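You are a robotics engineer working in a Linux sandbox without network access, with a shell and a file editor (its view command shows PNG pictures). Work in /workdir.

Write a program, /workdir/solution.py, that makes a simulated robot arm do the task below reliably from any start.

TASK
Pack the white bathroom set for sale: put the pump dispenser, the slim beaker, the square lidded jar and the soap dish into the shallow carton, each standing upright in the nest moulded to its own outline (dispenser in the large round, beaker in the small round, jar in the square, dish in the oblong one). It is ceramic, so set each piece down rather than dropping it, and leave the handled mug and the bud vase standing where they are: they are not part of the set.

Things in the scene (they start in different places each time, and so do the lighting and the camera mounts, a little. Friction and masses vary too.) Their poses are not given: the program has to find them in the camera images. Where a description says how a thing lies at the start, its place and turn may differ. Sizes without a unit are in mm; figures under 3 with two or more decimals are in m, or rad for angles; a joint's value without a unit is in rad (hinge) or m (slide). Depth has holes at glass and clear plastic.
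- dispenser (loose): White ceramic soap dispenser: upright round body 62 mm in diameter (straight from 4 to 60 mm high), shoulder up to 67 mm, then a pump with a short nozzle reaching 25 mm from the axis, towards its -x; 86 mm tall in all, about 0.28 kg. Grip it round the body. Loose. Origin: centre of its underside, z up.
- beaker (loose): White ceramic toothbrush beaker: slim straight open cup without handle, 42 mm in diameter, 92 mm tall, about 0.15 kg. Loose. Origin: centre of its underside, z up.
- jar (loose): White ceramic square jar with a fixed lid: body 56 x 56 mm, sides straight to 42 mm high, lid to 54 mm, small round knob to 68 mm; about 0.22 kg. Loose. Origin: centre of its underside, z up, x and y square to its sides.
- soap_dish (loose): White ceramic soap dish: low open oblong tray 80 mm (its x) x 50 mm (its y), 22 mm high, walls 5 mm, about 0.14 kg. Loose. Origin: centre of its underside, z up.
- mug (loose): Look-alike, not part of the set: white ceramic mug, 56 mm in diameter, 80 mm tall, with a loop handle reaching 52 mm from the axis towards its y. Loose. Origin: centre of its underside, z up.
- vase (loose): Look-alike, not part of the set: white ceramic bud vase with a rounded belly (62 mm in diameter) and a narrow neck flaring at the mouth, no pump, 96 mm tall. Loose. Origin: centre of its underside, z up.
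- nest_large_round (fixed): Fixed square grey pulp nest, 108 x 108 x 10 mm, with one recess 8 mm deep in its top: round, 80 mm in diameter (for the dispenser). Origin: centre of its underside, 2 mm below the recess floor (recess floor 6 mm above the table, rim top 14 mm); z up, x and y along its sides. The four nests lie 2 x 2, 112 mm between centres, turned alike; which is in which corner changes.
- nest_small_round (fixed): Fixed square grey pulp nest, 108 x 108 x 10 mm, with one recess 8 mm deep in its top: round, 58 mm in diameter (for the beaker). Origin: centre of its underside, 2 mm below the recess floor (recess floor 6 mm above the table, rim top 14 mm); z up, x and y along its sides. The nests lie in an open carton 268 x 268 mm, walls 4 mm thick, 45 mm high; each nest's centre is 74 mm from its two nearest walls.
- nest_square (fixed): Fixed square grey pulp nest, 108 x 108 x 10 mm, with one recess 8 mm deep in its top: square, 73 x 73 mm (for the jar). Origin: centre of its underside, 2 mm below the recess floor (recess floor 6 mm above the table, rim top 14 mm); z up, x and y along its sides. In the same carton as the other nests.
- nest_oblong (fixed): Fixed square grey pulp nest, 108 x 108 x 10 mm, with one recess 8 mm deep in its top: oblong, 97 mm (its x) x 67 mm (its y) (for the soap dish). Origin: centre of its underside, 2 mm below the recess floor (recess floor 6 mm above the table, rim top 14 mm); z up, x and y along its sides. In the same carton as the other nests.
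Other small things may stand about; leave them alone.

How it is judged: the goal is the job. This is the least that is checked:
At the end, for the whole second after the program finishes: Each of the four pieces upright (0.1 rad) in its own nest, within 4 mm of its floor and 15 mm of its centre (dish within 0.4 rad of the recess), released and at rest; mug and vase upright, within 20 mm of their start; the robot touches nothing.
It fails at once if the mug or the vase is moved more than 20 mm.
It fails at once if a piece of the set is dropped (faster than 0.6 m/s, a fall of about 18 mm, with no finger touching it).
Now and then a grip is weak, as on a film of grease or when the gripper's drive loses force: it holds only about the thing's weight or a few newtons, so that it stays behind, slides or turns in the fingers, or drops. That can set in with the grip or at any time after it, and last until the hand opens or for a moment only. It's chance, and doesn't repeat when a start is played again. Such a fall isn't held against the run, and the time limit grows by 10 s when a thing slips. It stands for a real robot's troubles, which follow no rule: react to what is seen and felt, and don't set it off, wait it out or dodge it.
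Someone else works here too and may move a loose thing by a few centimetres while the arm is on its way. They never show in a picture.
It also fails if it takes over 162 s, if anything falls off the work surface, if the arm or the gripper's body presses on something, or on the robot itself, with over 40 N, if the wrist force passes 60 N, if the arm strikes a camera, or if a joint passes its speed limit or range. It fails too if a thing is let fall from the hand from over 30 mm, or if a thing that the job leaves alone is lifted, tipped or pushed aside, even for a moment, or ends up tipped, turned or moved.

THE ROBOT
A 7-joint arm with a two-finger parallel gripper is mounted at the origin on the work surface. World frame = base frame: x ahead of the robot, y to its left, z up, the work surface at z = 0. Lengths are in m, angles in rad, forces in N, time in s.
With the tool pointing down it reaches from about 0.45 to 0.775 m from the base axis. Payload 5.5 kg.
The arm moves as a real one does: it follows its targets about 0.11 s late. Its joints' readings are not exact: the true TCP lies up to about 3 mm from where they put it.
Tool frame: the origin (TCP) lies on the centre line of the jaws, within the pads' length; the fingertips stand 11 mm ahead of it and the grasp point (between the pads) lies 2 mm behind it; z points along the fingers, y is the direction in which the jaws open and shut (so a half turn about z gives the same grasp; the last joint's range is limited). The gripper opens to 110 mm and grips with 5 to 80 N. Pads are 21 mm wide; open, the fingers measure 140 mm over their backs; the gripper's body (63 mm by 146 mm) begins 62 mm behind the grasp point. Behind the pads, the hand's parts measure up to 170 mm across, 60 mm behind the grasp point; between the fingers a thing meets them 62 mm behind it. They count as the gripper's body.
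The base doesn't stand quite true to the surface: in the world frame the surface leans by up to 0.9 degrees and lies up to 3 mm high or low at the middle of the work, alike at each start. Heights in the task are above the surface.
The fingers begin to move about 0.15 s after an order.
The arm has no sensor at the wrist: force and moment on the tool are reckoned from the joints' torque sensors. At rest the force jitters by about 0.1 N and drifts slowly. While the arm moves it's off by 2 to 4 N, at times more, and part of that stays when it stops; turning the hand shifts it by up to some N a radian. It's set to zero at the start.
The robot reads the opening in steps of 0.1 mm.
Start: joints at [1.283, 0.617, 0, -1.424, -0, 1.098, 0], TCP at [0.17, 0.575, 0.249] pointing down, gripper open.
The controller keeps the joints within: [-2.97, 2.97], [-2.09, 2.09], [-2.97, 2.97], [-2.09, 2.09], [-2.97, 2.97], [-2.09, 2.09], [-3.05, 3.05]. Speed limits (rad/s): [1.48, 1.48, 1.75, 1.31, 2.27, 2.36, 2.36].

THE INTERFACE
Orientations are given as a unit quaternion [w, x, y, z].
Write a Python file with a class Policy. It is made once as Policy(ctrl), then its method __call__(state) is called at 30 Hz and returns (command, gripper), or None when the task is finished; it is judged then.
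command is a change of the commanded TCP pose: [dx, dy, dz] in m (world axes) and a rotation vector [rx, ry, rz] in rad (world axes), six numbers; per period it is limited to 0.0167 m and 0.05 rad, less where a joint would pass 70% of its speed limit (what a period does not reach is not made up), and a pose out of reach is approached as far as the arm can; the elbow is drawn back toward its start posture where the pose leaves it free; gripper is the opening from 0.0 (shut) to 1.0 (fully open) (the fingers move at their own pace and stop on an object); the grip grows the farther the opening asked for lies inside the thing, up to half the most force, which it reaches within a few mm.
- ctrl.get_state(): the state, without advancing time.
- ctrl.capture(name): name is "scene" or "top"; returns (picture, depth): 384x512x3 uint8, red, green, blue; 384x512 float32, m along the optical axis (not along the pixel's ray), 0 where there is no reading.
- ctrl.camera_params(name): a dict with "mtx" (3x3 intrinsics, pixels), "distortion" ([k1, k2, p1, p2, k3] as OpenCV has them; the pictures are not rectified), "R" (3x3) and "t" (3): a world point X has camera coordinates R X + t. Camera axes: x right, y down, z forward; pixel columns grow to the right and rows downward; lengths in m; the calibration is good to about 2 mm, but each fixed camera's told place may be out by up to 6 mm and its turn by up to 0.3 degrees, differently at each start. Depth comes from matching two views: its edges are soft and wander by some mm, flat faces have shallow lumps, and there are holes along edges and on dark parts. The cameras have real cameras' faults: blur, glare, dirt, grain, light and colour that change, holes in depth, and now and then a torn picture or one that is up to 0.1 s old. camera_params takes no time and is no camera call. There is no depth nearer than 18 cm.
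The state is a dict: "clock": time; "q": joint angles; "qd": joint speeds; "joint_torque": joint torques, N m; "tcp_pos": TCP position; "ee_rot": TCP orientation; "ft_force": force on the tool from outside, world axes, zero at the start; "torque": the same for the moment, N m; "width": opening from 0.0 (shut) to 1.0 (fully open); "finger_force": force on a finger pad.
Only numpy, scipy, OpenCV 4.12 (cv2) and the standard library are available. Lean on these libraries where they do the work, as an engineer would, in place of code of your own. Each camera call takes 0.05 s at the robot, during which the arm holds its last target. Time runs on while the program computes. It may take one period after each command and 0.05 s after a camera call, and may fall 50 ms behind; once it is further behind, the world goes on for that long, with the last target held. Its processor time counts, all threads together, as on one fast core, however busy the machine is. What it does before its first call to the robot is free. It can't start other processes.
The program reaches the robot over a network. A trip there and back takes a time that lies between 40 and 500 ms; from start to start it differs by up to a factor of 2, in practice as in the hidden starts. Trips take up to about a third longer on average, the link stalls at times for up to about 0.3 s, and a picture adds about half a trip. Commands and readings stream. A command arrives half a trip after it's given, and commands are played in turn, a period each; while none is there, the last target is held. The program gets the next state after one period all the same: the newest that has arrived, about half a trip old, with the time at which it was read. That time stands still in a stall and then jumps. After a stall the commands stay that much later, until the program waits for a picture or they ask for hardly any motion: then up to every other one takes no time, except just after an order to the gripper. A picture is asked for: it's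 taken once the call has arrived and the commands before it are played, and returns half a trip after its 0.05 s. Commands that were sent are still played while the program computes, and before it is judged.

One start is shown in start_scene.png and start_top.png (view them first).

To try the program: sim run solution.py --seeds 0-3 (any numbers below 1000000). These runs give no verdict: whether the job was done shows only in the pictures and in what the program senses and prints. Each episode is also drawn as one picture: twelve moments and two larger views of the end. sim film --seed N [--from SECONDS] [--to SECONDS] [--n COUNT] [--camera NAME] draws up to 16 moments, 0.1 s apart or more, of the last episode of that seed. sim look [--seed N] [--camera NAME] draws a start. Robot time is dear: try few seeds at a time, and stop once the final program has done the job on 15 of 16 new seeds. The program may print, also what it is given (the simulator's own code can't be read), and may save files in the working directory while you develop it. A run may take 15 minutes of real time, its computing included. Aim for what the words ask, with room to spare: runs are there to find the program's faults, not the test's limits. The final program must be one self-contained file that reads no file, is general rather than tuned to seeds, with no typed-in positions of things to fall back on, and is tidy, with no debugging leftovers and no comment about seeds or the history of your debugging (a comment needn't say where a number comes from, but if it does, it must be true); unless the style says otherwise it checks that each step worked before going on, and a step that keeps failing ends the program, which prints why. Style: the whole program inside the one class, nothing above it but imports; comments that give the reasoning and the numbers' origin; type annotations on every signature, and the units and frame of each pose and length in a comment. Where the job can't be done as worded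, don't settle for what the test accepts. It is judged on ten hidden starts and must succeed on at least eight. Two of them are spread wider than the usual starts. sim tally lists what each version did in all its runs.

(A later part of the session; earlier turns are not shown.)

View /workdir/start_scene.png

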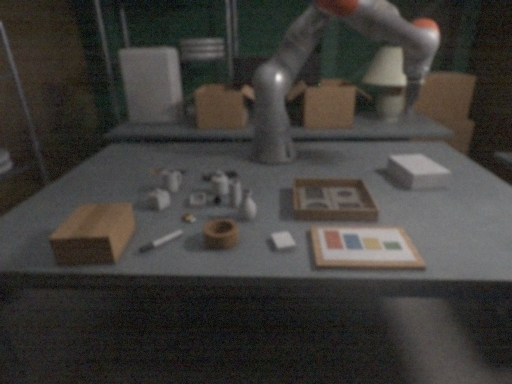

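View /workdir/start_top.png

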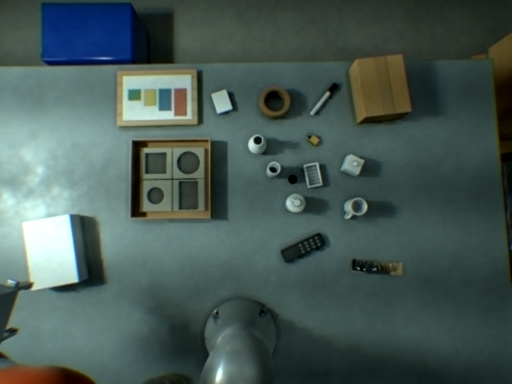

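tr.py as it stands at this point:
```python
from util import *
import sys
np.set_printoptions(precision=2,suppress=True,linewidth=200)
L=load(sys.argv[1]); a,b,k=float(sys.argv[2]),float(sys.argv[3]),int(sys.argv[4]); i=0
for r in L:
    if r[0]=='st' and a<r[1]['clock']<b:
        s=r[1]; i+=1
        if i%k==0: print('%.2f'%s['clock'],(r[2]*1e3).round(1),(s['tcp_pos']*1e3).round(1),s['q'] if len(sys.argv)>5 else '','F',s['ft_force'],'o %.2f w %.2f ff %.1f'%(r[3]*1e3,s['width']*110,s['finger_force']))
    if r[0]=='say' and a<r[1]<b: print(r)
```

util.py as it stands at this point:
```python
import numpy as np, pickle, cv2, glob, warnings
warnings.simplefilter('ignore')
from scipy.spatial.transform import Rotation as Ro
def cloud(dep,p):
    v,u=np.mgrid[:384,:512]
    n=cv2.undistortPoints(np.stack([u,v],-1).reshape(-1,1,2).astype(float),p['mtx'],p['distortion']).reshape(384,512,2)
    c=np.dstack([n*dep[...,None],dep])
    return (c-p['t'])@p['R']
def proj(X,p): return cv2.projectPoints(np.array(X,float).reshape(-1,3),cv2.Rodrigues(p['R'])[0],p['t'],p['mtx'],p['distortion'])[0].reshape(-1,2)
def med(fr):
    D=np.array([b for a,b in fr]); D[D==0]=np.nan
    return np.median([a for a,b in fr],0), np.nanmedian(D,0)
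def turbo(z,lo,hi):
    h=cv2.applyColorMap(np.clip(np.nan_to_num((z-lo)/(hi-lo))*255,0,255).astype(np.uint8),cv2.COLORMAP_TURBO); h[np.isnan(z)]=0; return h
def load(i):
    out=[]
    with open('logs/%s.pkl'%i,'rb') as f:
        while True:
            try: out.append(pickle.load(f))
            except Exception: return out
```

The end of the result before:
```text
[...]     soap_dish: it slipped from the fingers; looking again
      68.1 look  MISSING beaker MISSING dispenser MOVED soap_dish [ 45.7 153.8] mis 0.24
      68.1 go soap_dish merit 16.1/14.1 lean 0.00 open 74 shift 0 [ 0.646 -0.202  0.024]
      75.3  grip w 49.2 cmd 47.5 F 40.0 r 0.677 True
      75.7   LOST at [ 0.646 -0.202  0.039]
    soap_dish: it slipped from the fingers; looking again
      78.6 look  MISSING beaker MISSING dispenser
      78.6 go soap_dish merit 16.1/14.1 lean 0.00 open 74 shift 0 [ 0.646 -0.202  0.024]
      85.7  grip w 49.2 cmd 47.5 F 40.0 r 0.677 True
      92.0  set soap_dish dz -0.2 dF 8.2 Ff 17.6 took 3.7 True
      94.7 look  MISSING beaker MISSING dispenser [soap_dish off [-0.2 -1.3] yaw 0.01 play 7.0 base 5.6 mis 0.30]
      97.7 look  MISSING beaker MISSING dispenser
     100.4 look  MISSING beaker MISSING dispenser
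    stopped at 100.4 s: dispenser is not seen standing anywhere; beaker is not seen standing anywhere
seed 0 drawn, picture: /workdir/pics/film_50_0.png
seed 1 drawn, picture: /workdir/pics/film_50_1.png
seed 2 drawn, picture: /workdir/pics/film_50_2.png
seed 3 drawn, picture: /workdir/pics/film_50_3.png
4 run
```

```bash
cd /workdir; python3 tr.py 709903 16.8 18.3 2;  python3 tr.py 709903 75 76.2 2; python3 tr.py 632697 52.8 56 3;  python3 tr.py 741610 40.4 41.6 2
```

View /workdir/pics/film_50_3.png

View /workdir/pics/film_50_0.png

```text
16.87 [ 476.8 -118.8   40.3] [ 476.8 -118.8   40.3]  F [ 0.51 -2.97 -0.76] o 53.50 w 62.34 ff 0.0
16.93 [ 476.8 -118.8   40.3] [ 476.8 -118.8   40.3]  F [ 0.49 -2.9  -0.66] o 53.50 w 58.80 ff 0.0
16.99 [ 476.8 -118.8   40.3] [ 476.8 -118.8   40.3]  F [ 0.21 -2.89 -0.71] o 53.50 w 55.55 ff 40.0
17.06 [ 476.8 -118.8   40.3] [ 476.8 -118.8   40.3]  F [ 0.55 -2.89 -0.79] o 53.50 w 55.55 ff 39.9
17.12 [ 476.8 -118.8   40.3] [ 476.8 -118.8   40.3]  F [ 0.53 -2.98 -0.75] o 53.50 w 55.55 ff 39.9
('say', 17.1583, ' grip w 55.6 cmd 53.5 F 39.9 r 0.491 True')
17.20 [ 476.8 -118.8   41.9] [ 476.8 -118.8   40.3]  F [ 0.58 -2.73 -0.82] o 53.50 w 55.55 ff 39.9
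17.25 [ 476.8 -118.8   45.6] [ 476.8 -118.8   40.3]  F [ 0.49 -2.78 -0.8 ] o 53.50 w 55.55 ff 39.9
17.32 [ 476.8 -118.8   51.3] [ 476.7 -118.8   40.4]  F [ 0.56 -2.8  -2.9 ] o 53.50 w 55.55 ff 39.9
17.39 [ 476.8 -118.8   59.1] [ 476.7 -118.8   41.3]  F [ 0.14 -2.55 -3.21] o 53.50 w 55.69 ff 16.2
17.46 [ 476.8 -118.8   68.5] [ 476.6 -118.8   43.9]  F [ 0.39 -2.71 -3.94] o 53.50 w 55.69 ff 14.9
17.52 [ 476.8 -118.8   77.8] [ 476.6 -118.8   48.5]  F [ 0.33 -2.43 -4.78] o 53.50 w 55.55 ff 14.9
17.60 [ 476.8 -118.8   87.2] [ 476.7 -118.8   56.2]  F [ 0.85 -2.35 -2.65] o 53.50 w 54.42 ff 0.0
17.67 [ 476.8 -118.8   96.6] [ 476.7 -118.8   64.8]  F [ 0.99 -2.67 -2.15] o 53.50 w 53.72 ff 0.0
('say', 17.6917, '  LOST at [ 0.477 -0.119  0.068]')
17.73 [ 476.8 -118.8   96.6] [ 476.8 -118.8   73.9]  F [ 1.13 -1.67 -1.75] o 68.00 w 53.57 ff 0.0
17.78 [ 476.8 -118.8   96.6] [ 476.8 -118.8   80.9]  F [ 0.9  -1.63 -2.49] o 68.00 w 53.57 ff 0.0
17.86 [ 476.8 -118.8   96.6] [ 476.9 -118.9   90.9]  F [ 0.84 -0.98  1.03] o 68.00 w 53.57 ff 0.0
17.93 [ 476.8 -118.8   96.6] [ 477.1 -118.9   95.1]  F [ 1.34 -1.13  0.07] o 68.00 w 53.43 ff 0.0
17.99 [ 476.8 -118.8   96.6] [ 476.9 -118.8   96.3]  F [ 1.07 -1.2  -1.28] o 68.00 w 61.21 ff 0.0
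18.06 [ 476.8 -118.8   97.4] [ 476.8 -118.8   96.5]  F [ 0.92 -1.47 -1.82] o 68.00 w 66.30 ff 0.0
18.12 [ 476.8 -118.8  101.5] [ 476.8 -118.8   96.6]  F [ 1.   -1.43 -1.7 ] o 68.00 w 67.57 ff 0.0
18.18 [ 476.8 -118.8  108.7] [ 476.8 -118.8   96.6]  F [ 1.11 -1.58 -1.75] o 68.00 w 67.85 ff 0.0
18.26 [ 476.8 -118.8  118.5] [ 476.7 -118.8   97.1]  F [ 1.24 -1.64 -2.67] o 68.00 w 67.99 ff 0.0
75.07 [ 645.9 -201.5   24.1] [ 645.9 -201.6   24.1]  F [ 0.32 -2.31 -1.22] o 47.50 w 52.30 ff 0.0
75.14 [ 645.9 -201.5   24.1] [ 645.9 -201.6   24.1]  F [ 0.28 -2.28 -1.13] o 47.50 w 49.33 ff 40.0
75.21 [ 645.9 -201.5   24.1] [ 645.9 -201.6   24.1]  F [ 0.28 -2.24 -1.14] o 47.50 w 49.19 ff 40.0
75.26 [ 645.9 -201.5   24.1] [ 645.9 -201.6   24.1]  F [ 0.33 -2.34 -1.24] o 47.50 w 49.19 ff 40.0
('say', 75.3, ' grip w 49.2 cmd 47.5 F 40.0 r 0.677 True')
75.33 [ 645.9 -201.5   25.7] [ 645.9 -201.5   24.1]  F [ 0.36 -2.29 -0.98] o 47.50 w 49.48 ff 22.4
75.40 [ 645.9 -201.5   29.3] [ 645.9 -201.6   24.1]  F [ 0.38 -2.34 -1.13] o 47.50 w 49.76 ff 6.0
75.47 [ 645.9 -201.5   35. ] [ 645.8 -201.5   24.2]  F [ 0.45 -2.46 -2.15] o 47.50 w 49.76 ff 5.6
75.53 [ 645.9 -201.5   42.8] [ 645.8 -201.5   24.9]  F [ 0.13 -2.45 -3.09] o 47.50 w 49.76 ff 5.6
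75.59 [ 645.9 -201.5   52.1] [ 645.7 -201.5   27.2]  F [ 0.33 -2.22 -3.91] o 47.50 w 49.62 ff 5.6
75.67 [ 645.9 -201.5   61.5] [ 645.7 -201.5   32.9]  F [-0.12 -1.46 -3.6 ] o 47.50 w 48.20 ff 0.0
('say', 75.7333, '  LOST at [ 0.646 -0.202  0.039]')
75.73 [ 645.9 -201.5   66.1] [ 645.7 -201.5   38.9]  F [-0.95 -2.06 -2.94] o 62.00 w 47.64 ff 0.0
75.80 [ 645.9 -201.5   66.1] [ 645.8 -201.5   47.3]  F [ 0.34 -2.75 -2.21] o 62.00 w 47.50 ff 0.0
75.87 [ 645.9 -201.5   66.1] [ 645.9 -201.5   56.4]  F [-0.58 -4.12 -2.01] o 62.00 w 47.50 ff 0.0
75.93 [ 645.9 -201.5   66.1] [ 646.2 -201.6   63.3]  F [ 0.02 -3.05  0.61] o 62.00 w 47.50 ff 0.0
76.01 [ 645.9 -201.5   66.1] [ 646.1 -201.6   65.7]  F [-0.46 -3.22 -1.37] o 62.00 w 50.46 ff 0.0
76.07 [ 645.9 -201.5   66.1] [ 646.  -201.6   66. ]  F [-0.42 -3.02 -1.82] o 62.00 w 58.66 ff 0.0
76.12 [ 645.9 -201.5   68.9] [ 645.9 -201.6   66.1]  F [-0.52 -3.12 -1.9 ] o 62.00 w 60.78 ff 0.0
52.89 [542.4 369.4 106.4] [542.4 369.4 123.1]  F [ 4.6  -4.67 -2.36] o 41.23 w 41.56 ff 17.2
52.99 [542.4 369.4 100.5] [542.4 369.4 120.5]  F [ 4.95 -4.23 -2.31] o 41.23 w 41.56 ff 17.2
53.09 [542.4 369.4  94.6] [542.4 369.4 116. ]  F [ 4.32 -3.67 -2.14] o 41.23 w 41.56 ff 17.2
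53.19 [542.4 369.4  88.7] [542.4 369.4 110.4]  F [ 5.17 -3.85 -1.46] o 41.23 w 41.56 ff 17.2
53.27 [542.4 369.4  82.8] [542.4 369.4 105.5]  F [ 5.89 -3.76 -1.54] o 41.23 w 41.56 ff 17.2
53.39 [542.4 369.4  78.3] [542.4 369.4  98.6]  F [ 5.07 -3.19 -2.  ] o 41.23 w 41.56 ff 17.2
53.49 [542.4 369.4  75.6] [542.4 369.4  92.7]  F [ 4.48 -3.01 -1.47] o 41.23 w 41.56 ff 17.2
53.58 [542.4 369.4  75. ] [542.4 369.4  87.4]  F [ 4.97 -3.25 -2.02] o 41.23 w 41.56 ff 17.2
53.67 [542.4 369.4  75. ] [542.3 369.4  82.2]  F [ 5.15 -3.94 -2.9 ] o 41.23 w 41.56 ff 17.2
53.78 [542.4 369.4  75. ] [543.1 369.4  78.9]  F [  0.53 -11.53  41.79] o 41.23 w 41.70 ff 21.0
53.90 [542.4 369.4  75. ] [543.2 369.6  76.9]  F [  0.25 -11.83  42.09] o 41.23 w 41.70 ff 20.6
53.99 [542.4 369.4  75. ] [543.3 369.6  76.6]  F [  0.02 -12.28  43.64] o 41.23 w 41.70 ff 20.5
54.09 [542.4 369.4  75. ] [543.3 369.6  76.6]  F [  0.35 -12.1   42.73] o 41.23 w 41.70 ff 20.9
54.19 [542.4 369.4  75. ] [543.3 369.6  76.6]  F [  0.24 -12.18  42.72] o 41.23 w 41.70 ff 20.8
54.29 [542.4 369.4  75. ] [543.3 369.6  76.6]  F [  0.27 -12.17  42.87] o 41.23 w 41.70 ff 20.8
54.39 [542.4 369.4  75. ] [543.3 369.6  76.6]  F [  0.27 -12.15  42.87] o 41.23 w 41.70 ff 20.8
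54.49 [542.4 369.4  75. ] [543.3 369.6  76.6]  F [  0.25 -12.23  42.88] o 41.23 w 41.70 ff 20.8
54.59 [542.4 369.4  75. ] [543.3 369.6  76.6]  F [  0.22 -12.1   42.91] o 41.23 w 41.70 ff 20.8
54.69 [543.  369.6  76.1] [543.3 369.6  76.6]  F [  0.31 -12.17  42.85] o 41.23 w 41.70 ff 20.8
54.77 [542.7 369.5  75.5] [543.3 369.6  76.6]  F [  0.36 -12.26  43.03] o 41.23 w 41.70 ff 20.8
54.90 [542.4 369.4  75. ] [543.3 369.6  76.6]  F [  0.33 -12.1   43.09] o 41.23 w 41.70 ff 20.8
54.98 [542.4 369.4  75. ] [543.2 369.7  76.5]  F [  0.72 -10.66  40.83] o 41.23 w 41.70 ff 20.4
55.09 [542.4 369.4  75. ] [543.  369.5  75.9]  F [  1.98 -12.73  42.08] o 41.23 w 41.70 ff 20.9
('say', 55.125, '  RESYNC 2 [0.542 0.369 0.075]')
('say', 55.125, ' set beaker dz 4.0 dF 42.8 Ff 20.5 took 3.9 True')
55.20 [542.4 369.4  75. ] [542.7 369.4  75.3]  F [  2.96 -10.73  39.22] o 54.00 w 41.70 ff 20.5
55.29 [542.4 369.4  75. ] [542.7 369.3  75.1]  F [  2.84 -13.13  44.76] o 54.00 w 41.70 ff 21.1
55.38 [542.4 369.4  75. ] [542.7 369.3  75.1]  F [  2.9  -13.1   44.88] o 54.00 w 41.70 ff 21.1
55.49 [542.4 369.4  75. ] [542.7 369.3  75.1]  F [  2.9  -13.21  44.99] o 54.00 w 41.70 ff 21.1
55.60 [542.4 369.4  75. ] [541.6 369.2  73.6]  F [ 4.66 -4.43 -1.58] o 54.00 w 51.74 ff 0.1
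55.68 [542.4 369.4  80. ] [541.5 369.2  73.4]  F [ 4.81 -4.51 -0.97] o 54.00 w 53.57 ff 0.1
55.79 [542.4 369.4  92.6] [541.5 369.2  73.4]  F [ 4.84 -4.65 -0.86] o 54.00 w 54.00 ff 0.1
55.88 [542.4 369.4 112.8] [541.5 369.2  73.4]  F [ 4.8  -4.53 -0.96] o 54.00 w 54.00 ff 0.1
55.99 [542.4 369.4 130.4] [541.4 369.1  74.9]  F [ 5.04 -4.68 -2.52] o 54.00 w 54.00 ff 0.1
40.46 [ 472.5 -163.6   41.3] [ 472.5 -163.6   41.3]  F [-8.9   2.22  0.52] o 76.00 w 85.95 ff 0.0
40.51 [ 472.5 -163.6   41.3] [ 472.5 -163.5   41.3]  F [-8.97  2.29  0.44] o 72.00 w 85.95 ff 0.0
40.58 [ 472.5 -163.6   41.3] [ 472.5 -163.6   41.3]  F [-8.85  2.28  0.4 ] o 68.00 w 84.96 ff 0.0
40.65 [ 472.5 -163.6   41.3] [ 472.5 -163.6   41.3]  F [-8.99  2.31  0.47] o 64.00 w 81.99 ff 0.0
40.72 [ 472.5 -163.6   41.3] [ 472.5 -163.6   41.3]  F [-8.81  2.35  0.49] o 60.00 w 78.17 ff 0.0
40.79 [ 472.5 -163.6   41.3] [ 472.5 -163.6   41.3]  F [-8.87  2.31  0.38] o 59.50 w 73.93 ff 0.0
40.84 [ 472.5 -163.6   41.3] [ 472.5 -163.6   41.3]  F [-8.91  2.39  0.4 ] o 59.50 w 70.82 ff 0.0
40.92 [ 472.5 -163.6   41.3] [ 472.5 -163.6   41.3]  F [-8.87  2.35  0.39] o 59.50 w 66.30 ff 0.0
40.98 [ 472.5 -163.6   41.3] [ 472.5 -163.6   41.3]  F [-8.93  1.94  0.42] o 59.50 w 62.34 ff 0.1
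41.04 [ 472.5 -163.6   41.3] [ 472.5 -163.6   41.3]  F [-8.95  2.24  0.53] o 59.50 w 61.35 ff 40.0
41.12 [ 472.5 -163.6   41.3] [ 472.5 -163.6   41.3]  F [-8.82  2.24  0.37] o 59.50 w 61.35 ff 40.0
('say', 41.1917, ' grip w 61.5 cmd 59.5 F 23.1 r 0.500 False')
41.19 [ 472.5 -163.6   41.3] [ 472.5 -163.6   41.3]  F [-8.9   2.36  0.83] o 86.00 w 61.49 ff 23.1
41.26 [ 472.5 -163.6   41.3] [ 472.5 -163.6   41.3]  F [-8.88  2.32  0.74] o 86.00 w 61.63 ff 19.6
41.31 [ 472.5 -163.6   41.3] [ 472.5 -163.6   41.3]  F [-8.85  2.39  0.79] o 86.00 w 61.63 ff 19.4
41.39 [ 472.5 -163.6   41.3] [ 472.5 -163.6   41.3]  F [-8.93  2.43  0.72] o 86.00 w 61.63 ff 19.4
41.45 [ 472.5 -163.6   41.3] [ 472.5 -163.6   41.3]  F [-8.87  2.27  0.38] o 86.00 w 64.60 ff 0.0
41.46 [ 472.5 -163.6   41.3] [ 472.5 -163.6   41.3]  F [-8.85  2.28  0.58] o 86.00 w 66.44 ff 0.0
41.59 [ 472.5 -163.6   42.2] [ 472.5 -163.6   41.3]  F [-8.89  2.29  0.42] o 86.00 w 84.67 ff 0.0
```

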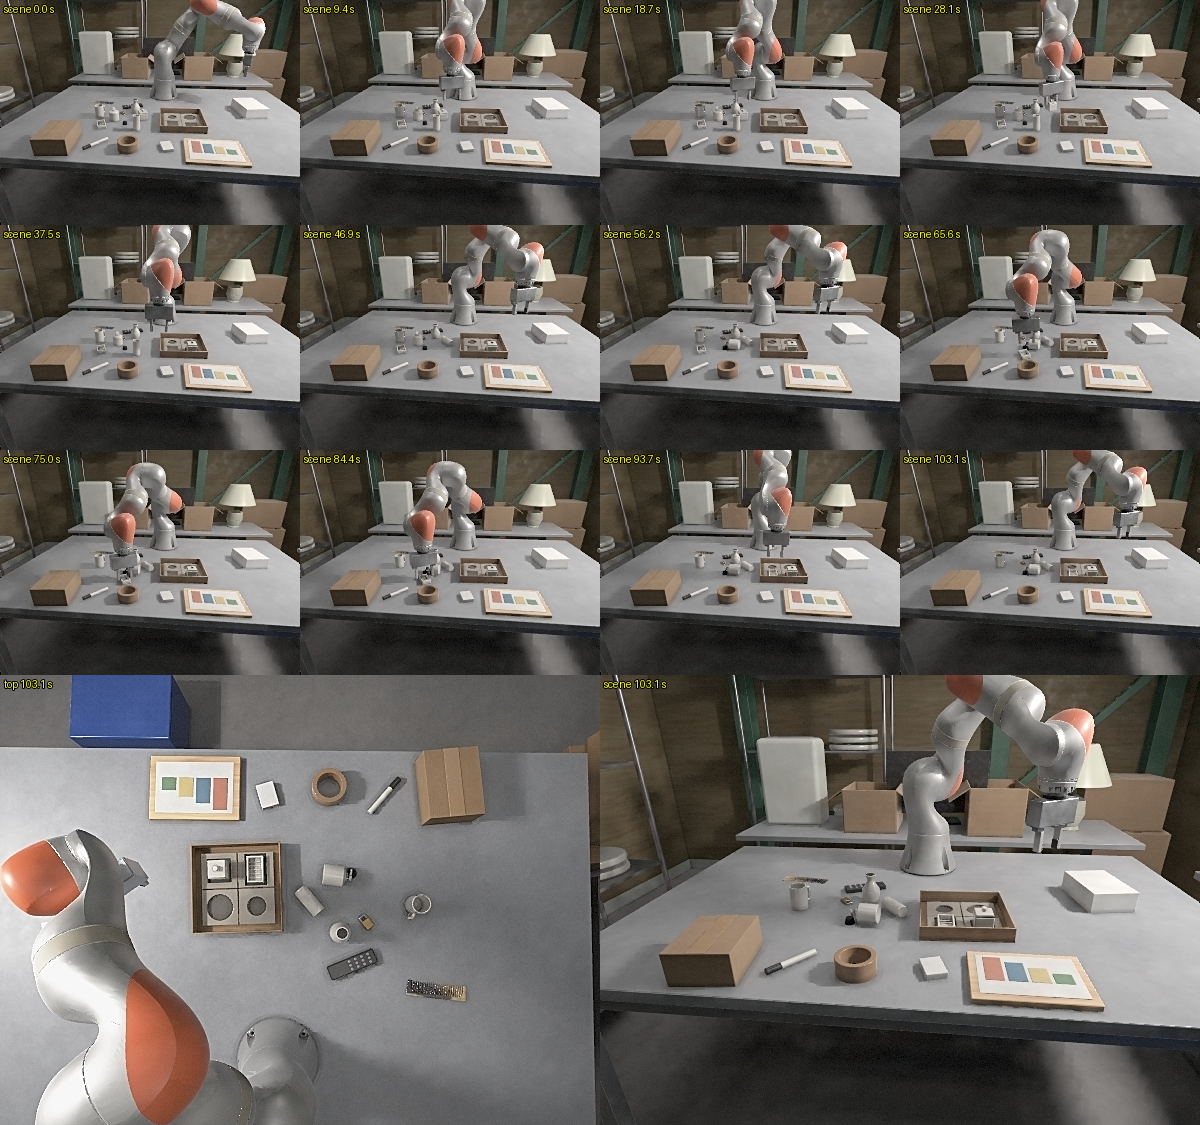

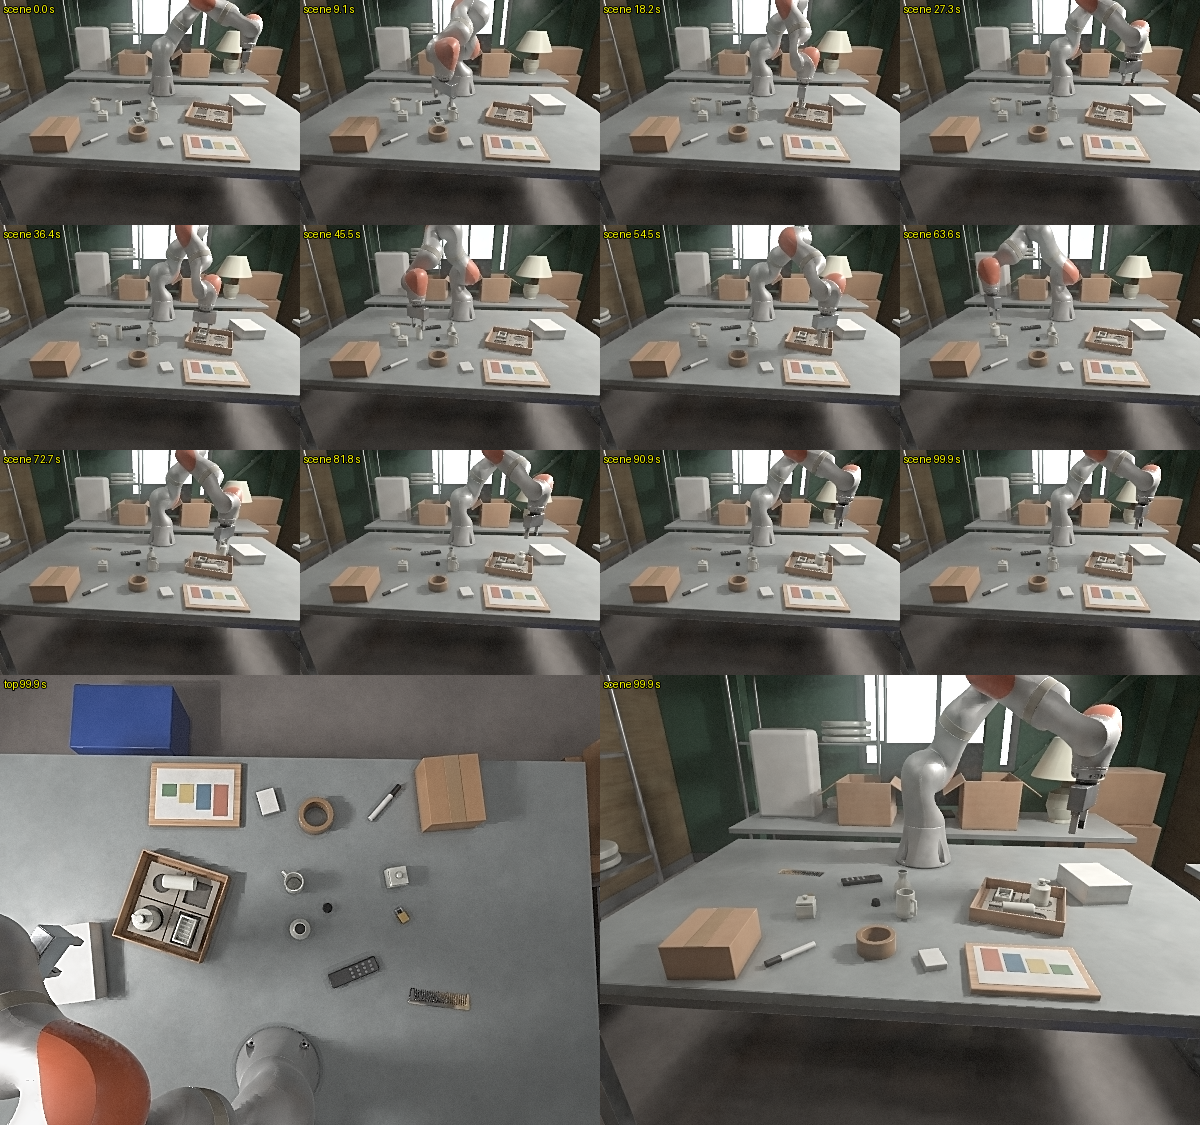

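```bash
cd /workdir; cat > dips.py <<'E'
from util import *
import os
tot=0; T=0
for f in sorted(glob.glob('logs/*.pkl')):
    L=load(os.path.basename(f)[:-4]); S=[r for r in L if r[0]=='st']; t0=None; rep=False
    for r in S:
        s=r[1]; firm=s['width']*110-r[3]*1e3>.9
        if t0 is None and firm and s['finger_force']>35: t0=s['clock']; o=r[3]; rep=False; tot+=1
        elif t0 is not None:
            if r[3]!=o: T+=s['clock']-t0; t0=None
            elif s['finger_force']<33 and not rep: print(f,'t %.1f after %.2f s F %.1f'%(s['clock'],s['clock']-t0,s['finger_force']),s['tcp_pos'].round(3)); rep=True
print(tot,T)
E
python3 dips.py; sim tally | tail -20
```

```text
logs/156648.pkl t 14.4 after 2.33 s F 23.1 [0.512 0.152 0.154]
logs/527417.pkl t 50.4 after 0.40 s F 19.1 [ 0.59  -0.383  0.037]
logs/632697.pkl t 49.0 after 2.09 s F 18.0 [ 0.57  -0.173  0.15 ]
logs/709903.pkl t 17.4 after 0.37 s F 21.0 [ 0.477 -0.119  0.041]
logs/709903.pkl t 75.3 after 0.18 s F 22.4 [ 0.646 -0.202  0.024]
56 202.7253
version 1, grab.py: 4 runs, on seeds 0-3; peak wrist force 0 N, highest fall 0 mm, largest shift of a thing to be left alone 0 mm
version 2, probe.py: 1 runs, on seeds 0; peak wrist force 61 N, highest fall 0 mm, largest shift of a thing to be left alone 0 mm
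version 3, probe.py: 1 runs, on seeds 0; peak wrist force 15 N, highest fall 0 mm, largest shift of a thing to be left alone 0 mm
version 4, probe2.py: 4 runs, on seeds 4-7; peak wrist force 4 N, highest fall 0 mm, largest shift of a thing to be left alone 0 mm
version 5, grab.py: 12 runs, on seeds 8-19; peak wrist force 0 N, highest fall 0 mm, largest shift of a thing to be left alone 0 mm
version 6, dev.py: 4 runs, on seeds 0-3; peak wrist force 61 N, highest fall 0 mm, largest shift of a thing to be left alone 0 mm
version 7, dev.py: 4 runs, on seeds 0-3; peak wrist force 3 N, highest fall 0 mm, largest shift of a thing to be left alone 0 mm
version 8, dev.py: 4 runs, on seeds 0-3; peak wrist force 5 N, highest fall 0 mm, largest shift of a thing to be left alone 0 mm
version 9, dev.py: 4 runs, on seeds 0-3; peak wrist force 34 N, highest fall 0 mm, largest shift of a thing to be left alone 0 mm
version 10, dev.py: 8 runs, on seeds 4-11; peak wrist force 38 N, highest fall 0 mm, largest shift of a thing to be left alone 0 mm
version 11, devi.py: 4 runs, on seeds 0-3; peak wrist force 46 N, highest fall 74 mm, largest shift of a thing to be left alone 0 mm
The program as it stands hasn't run.
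```

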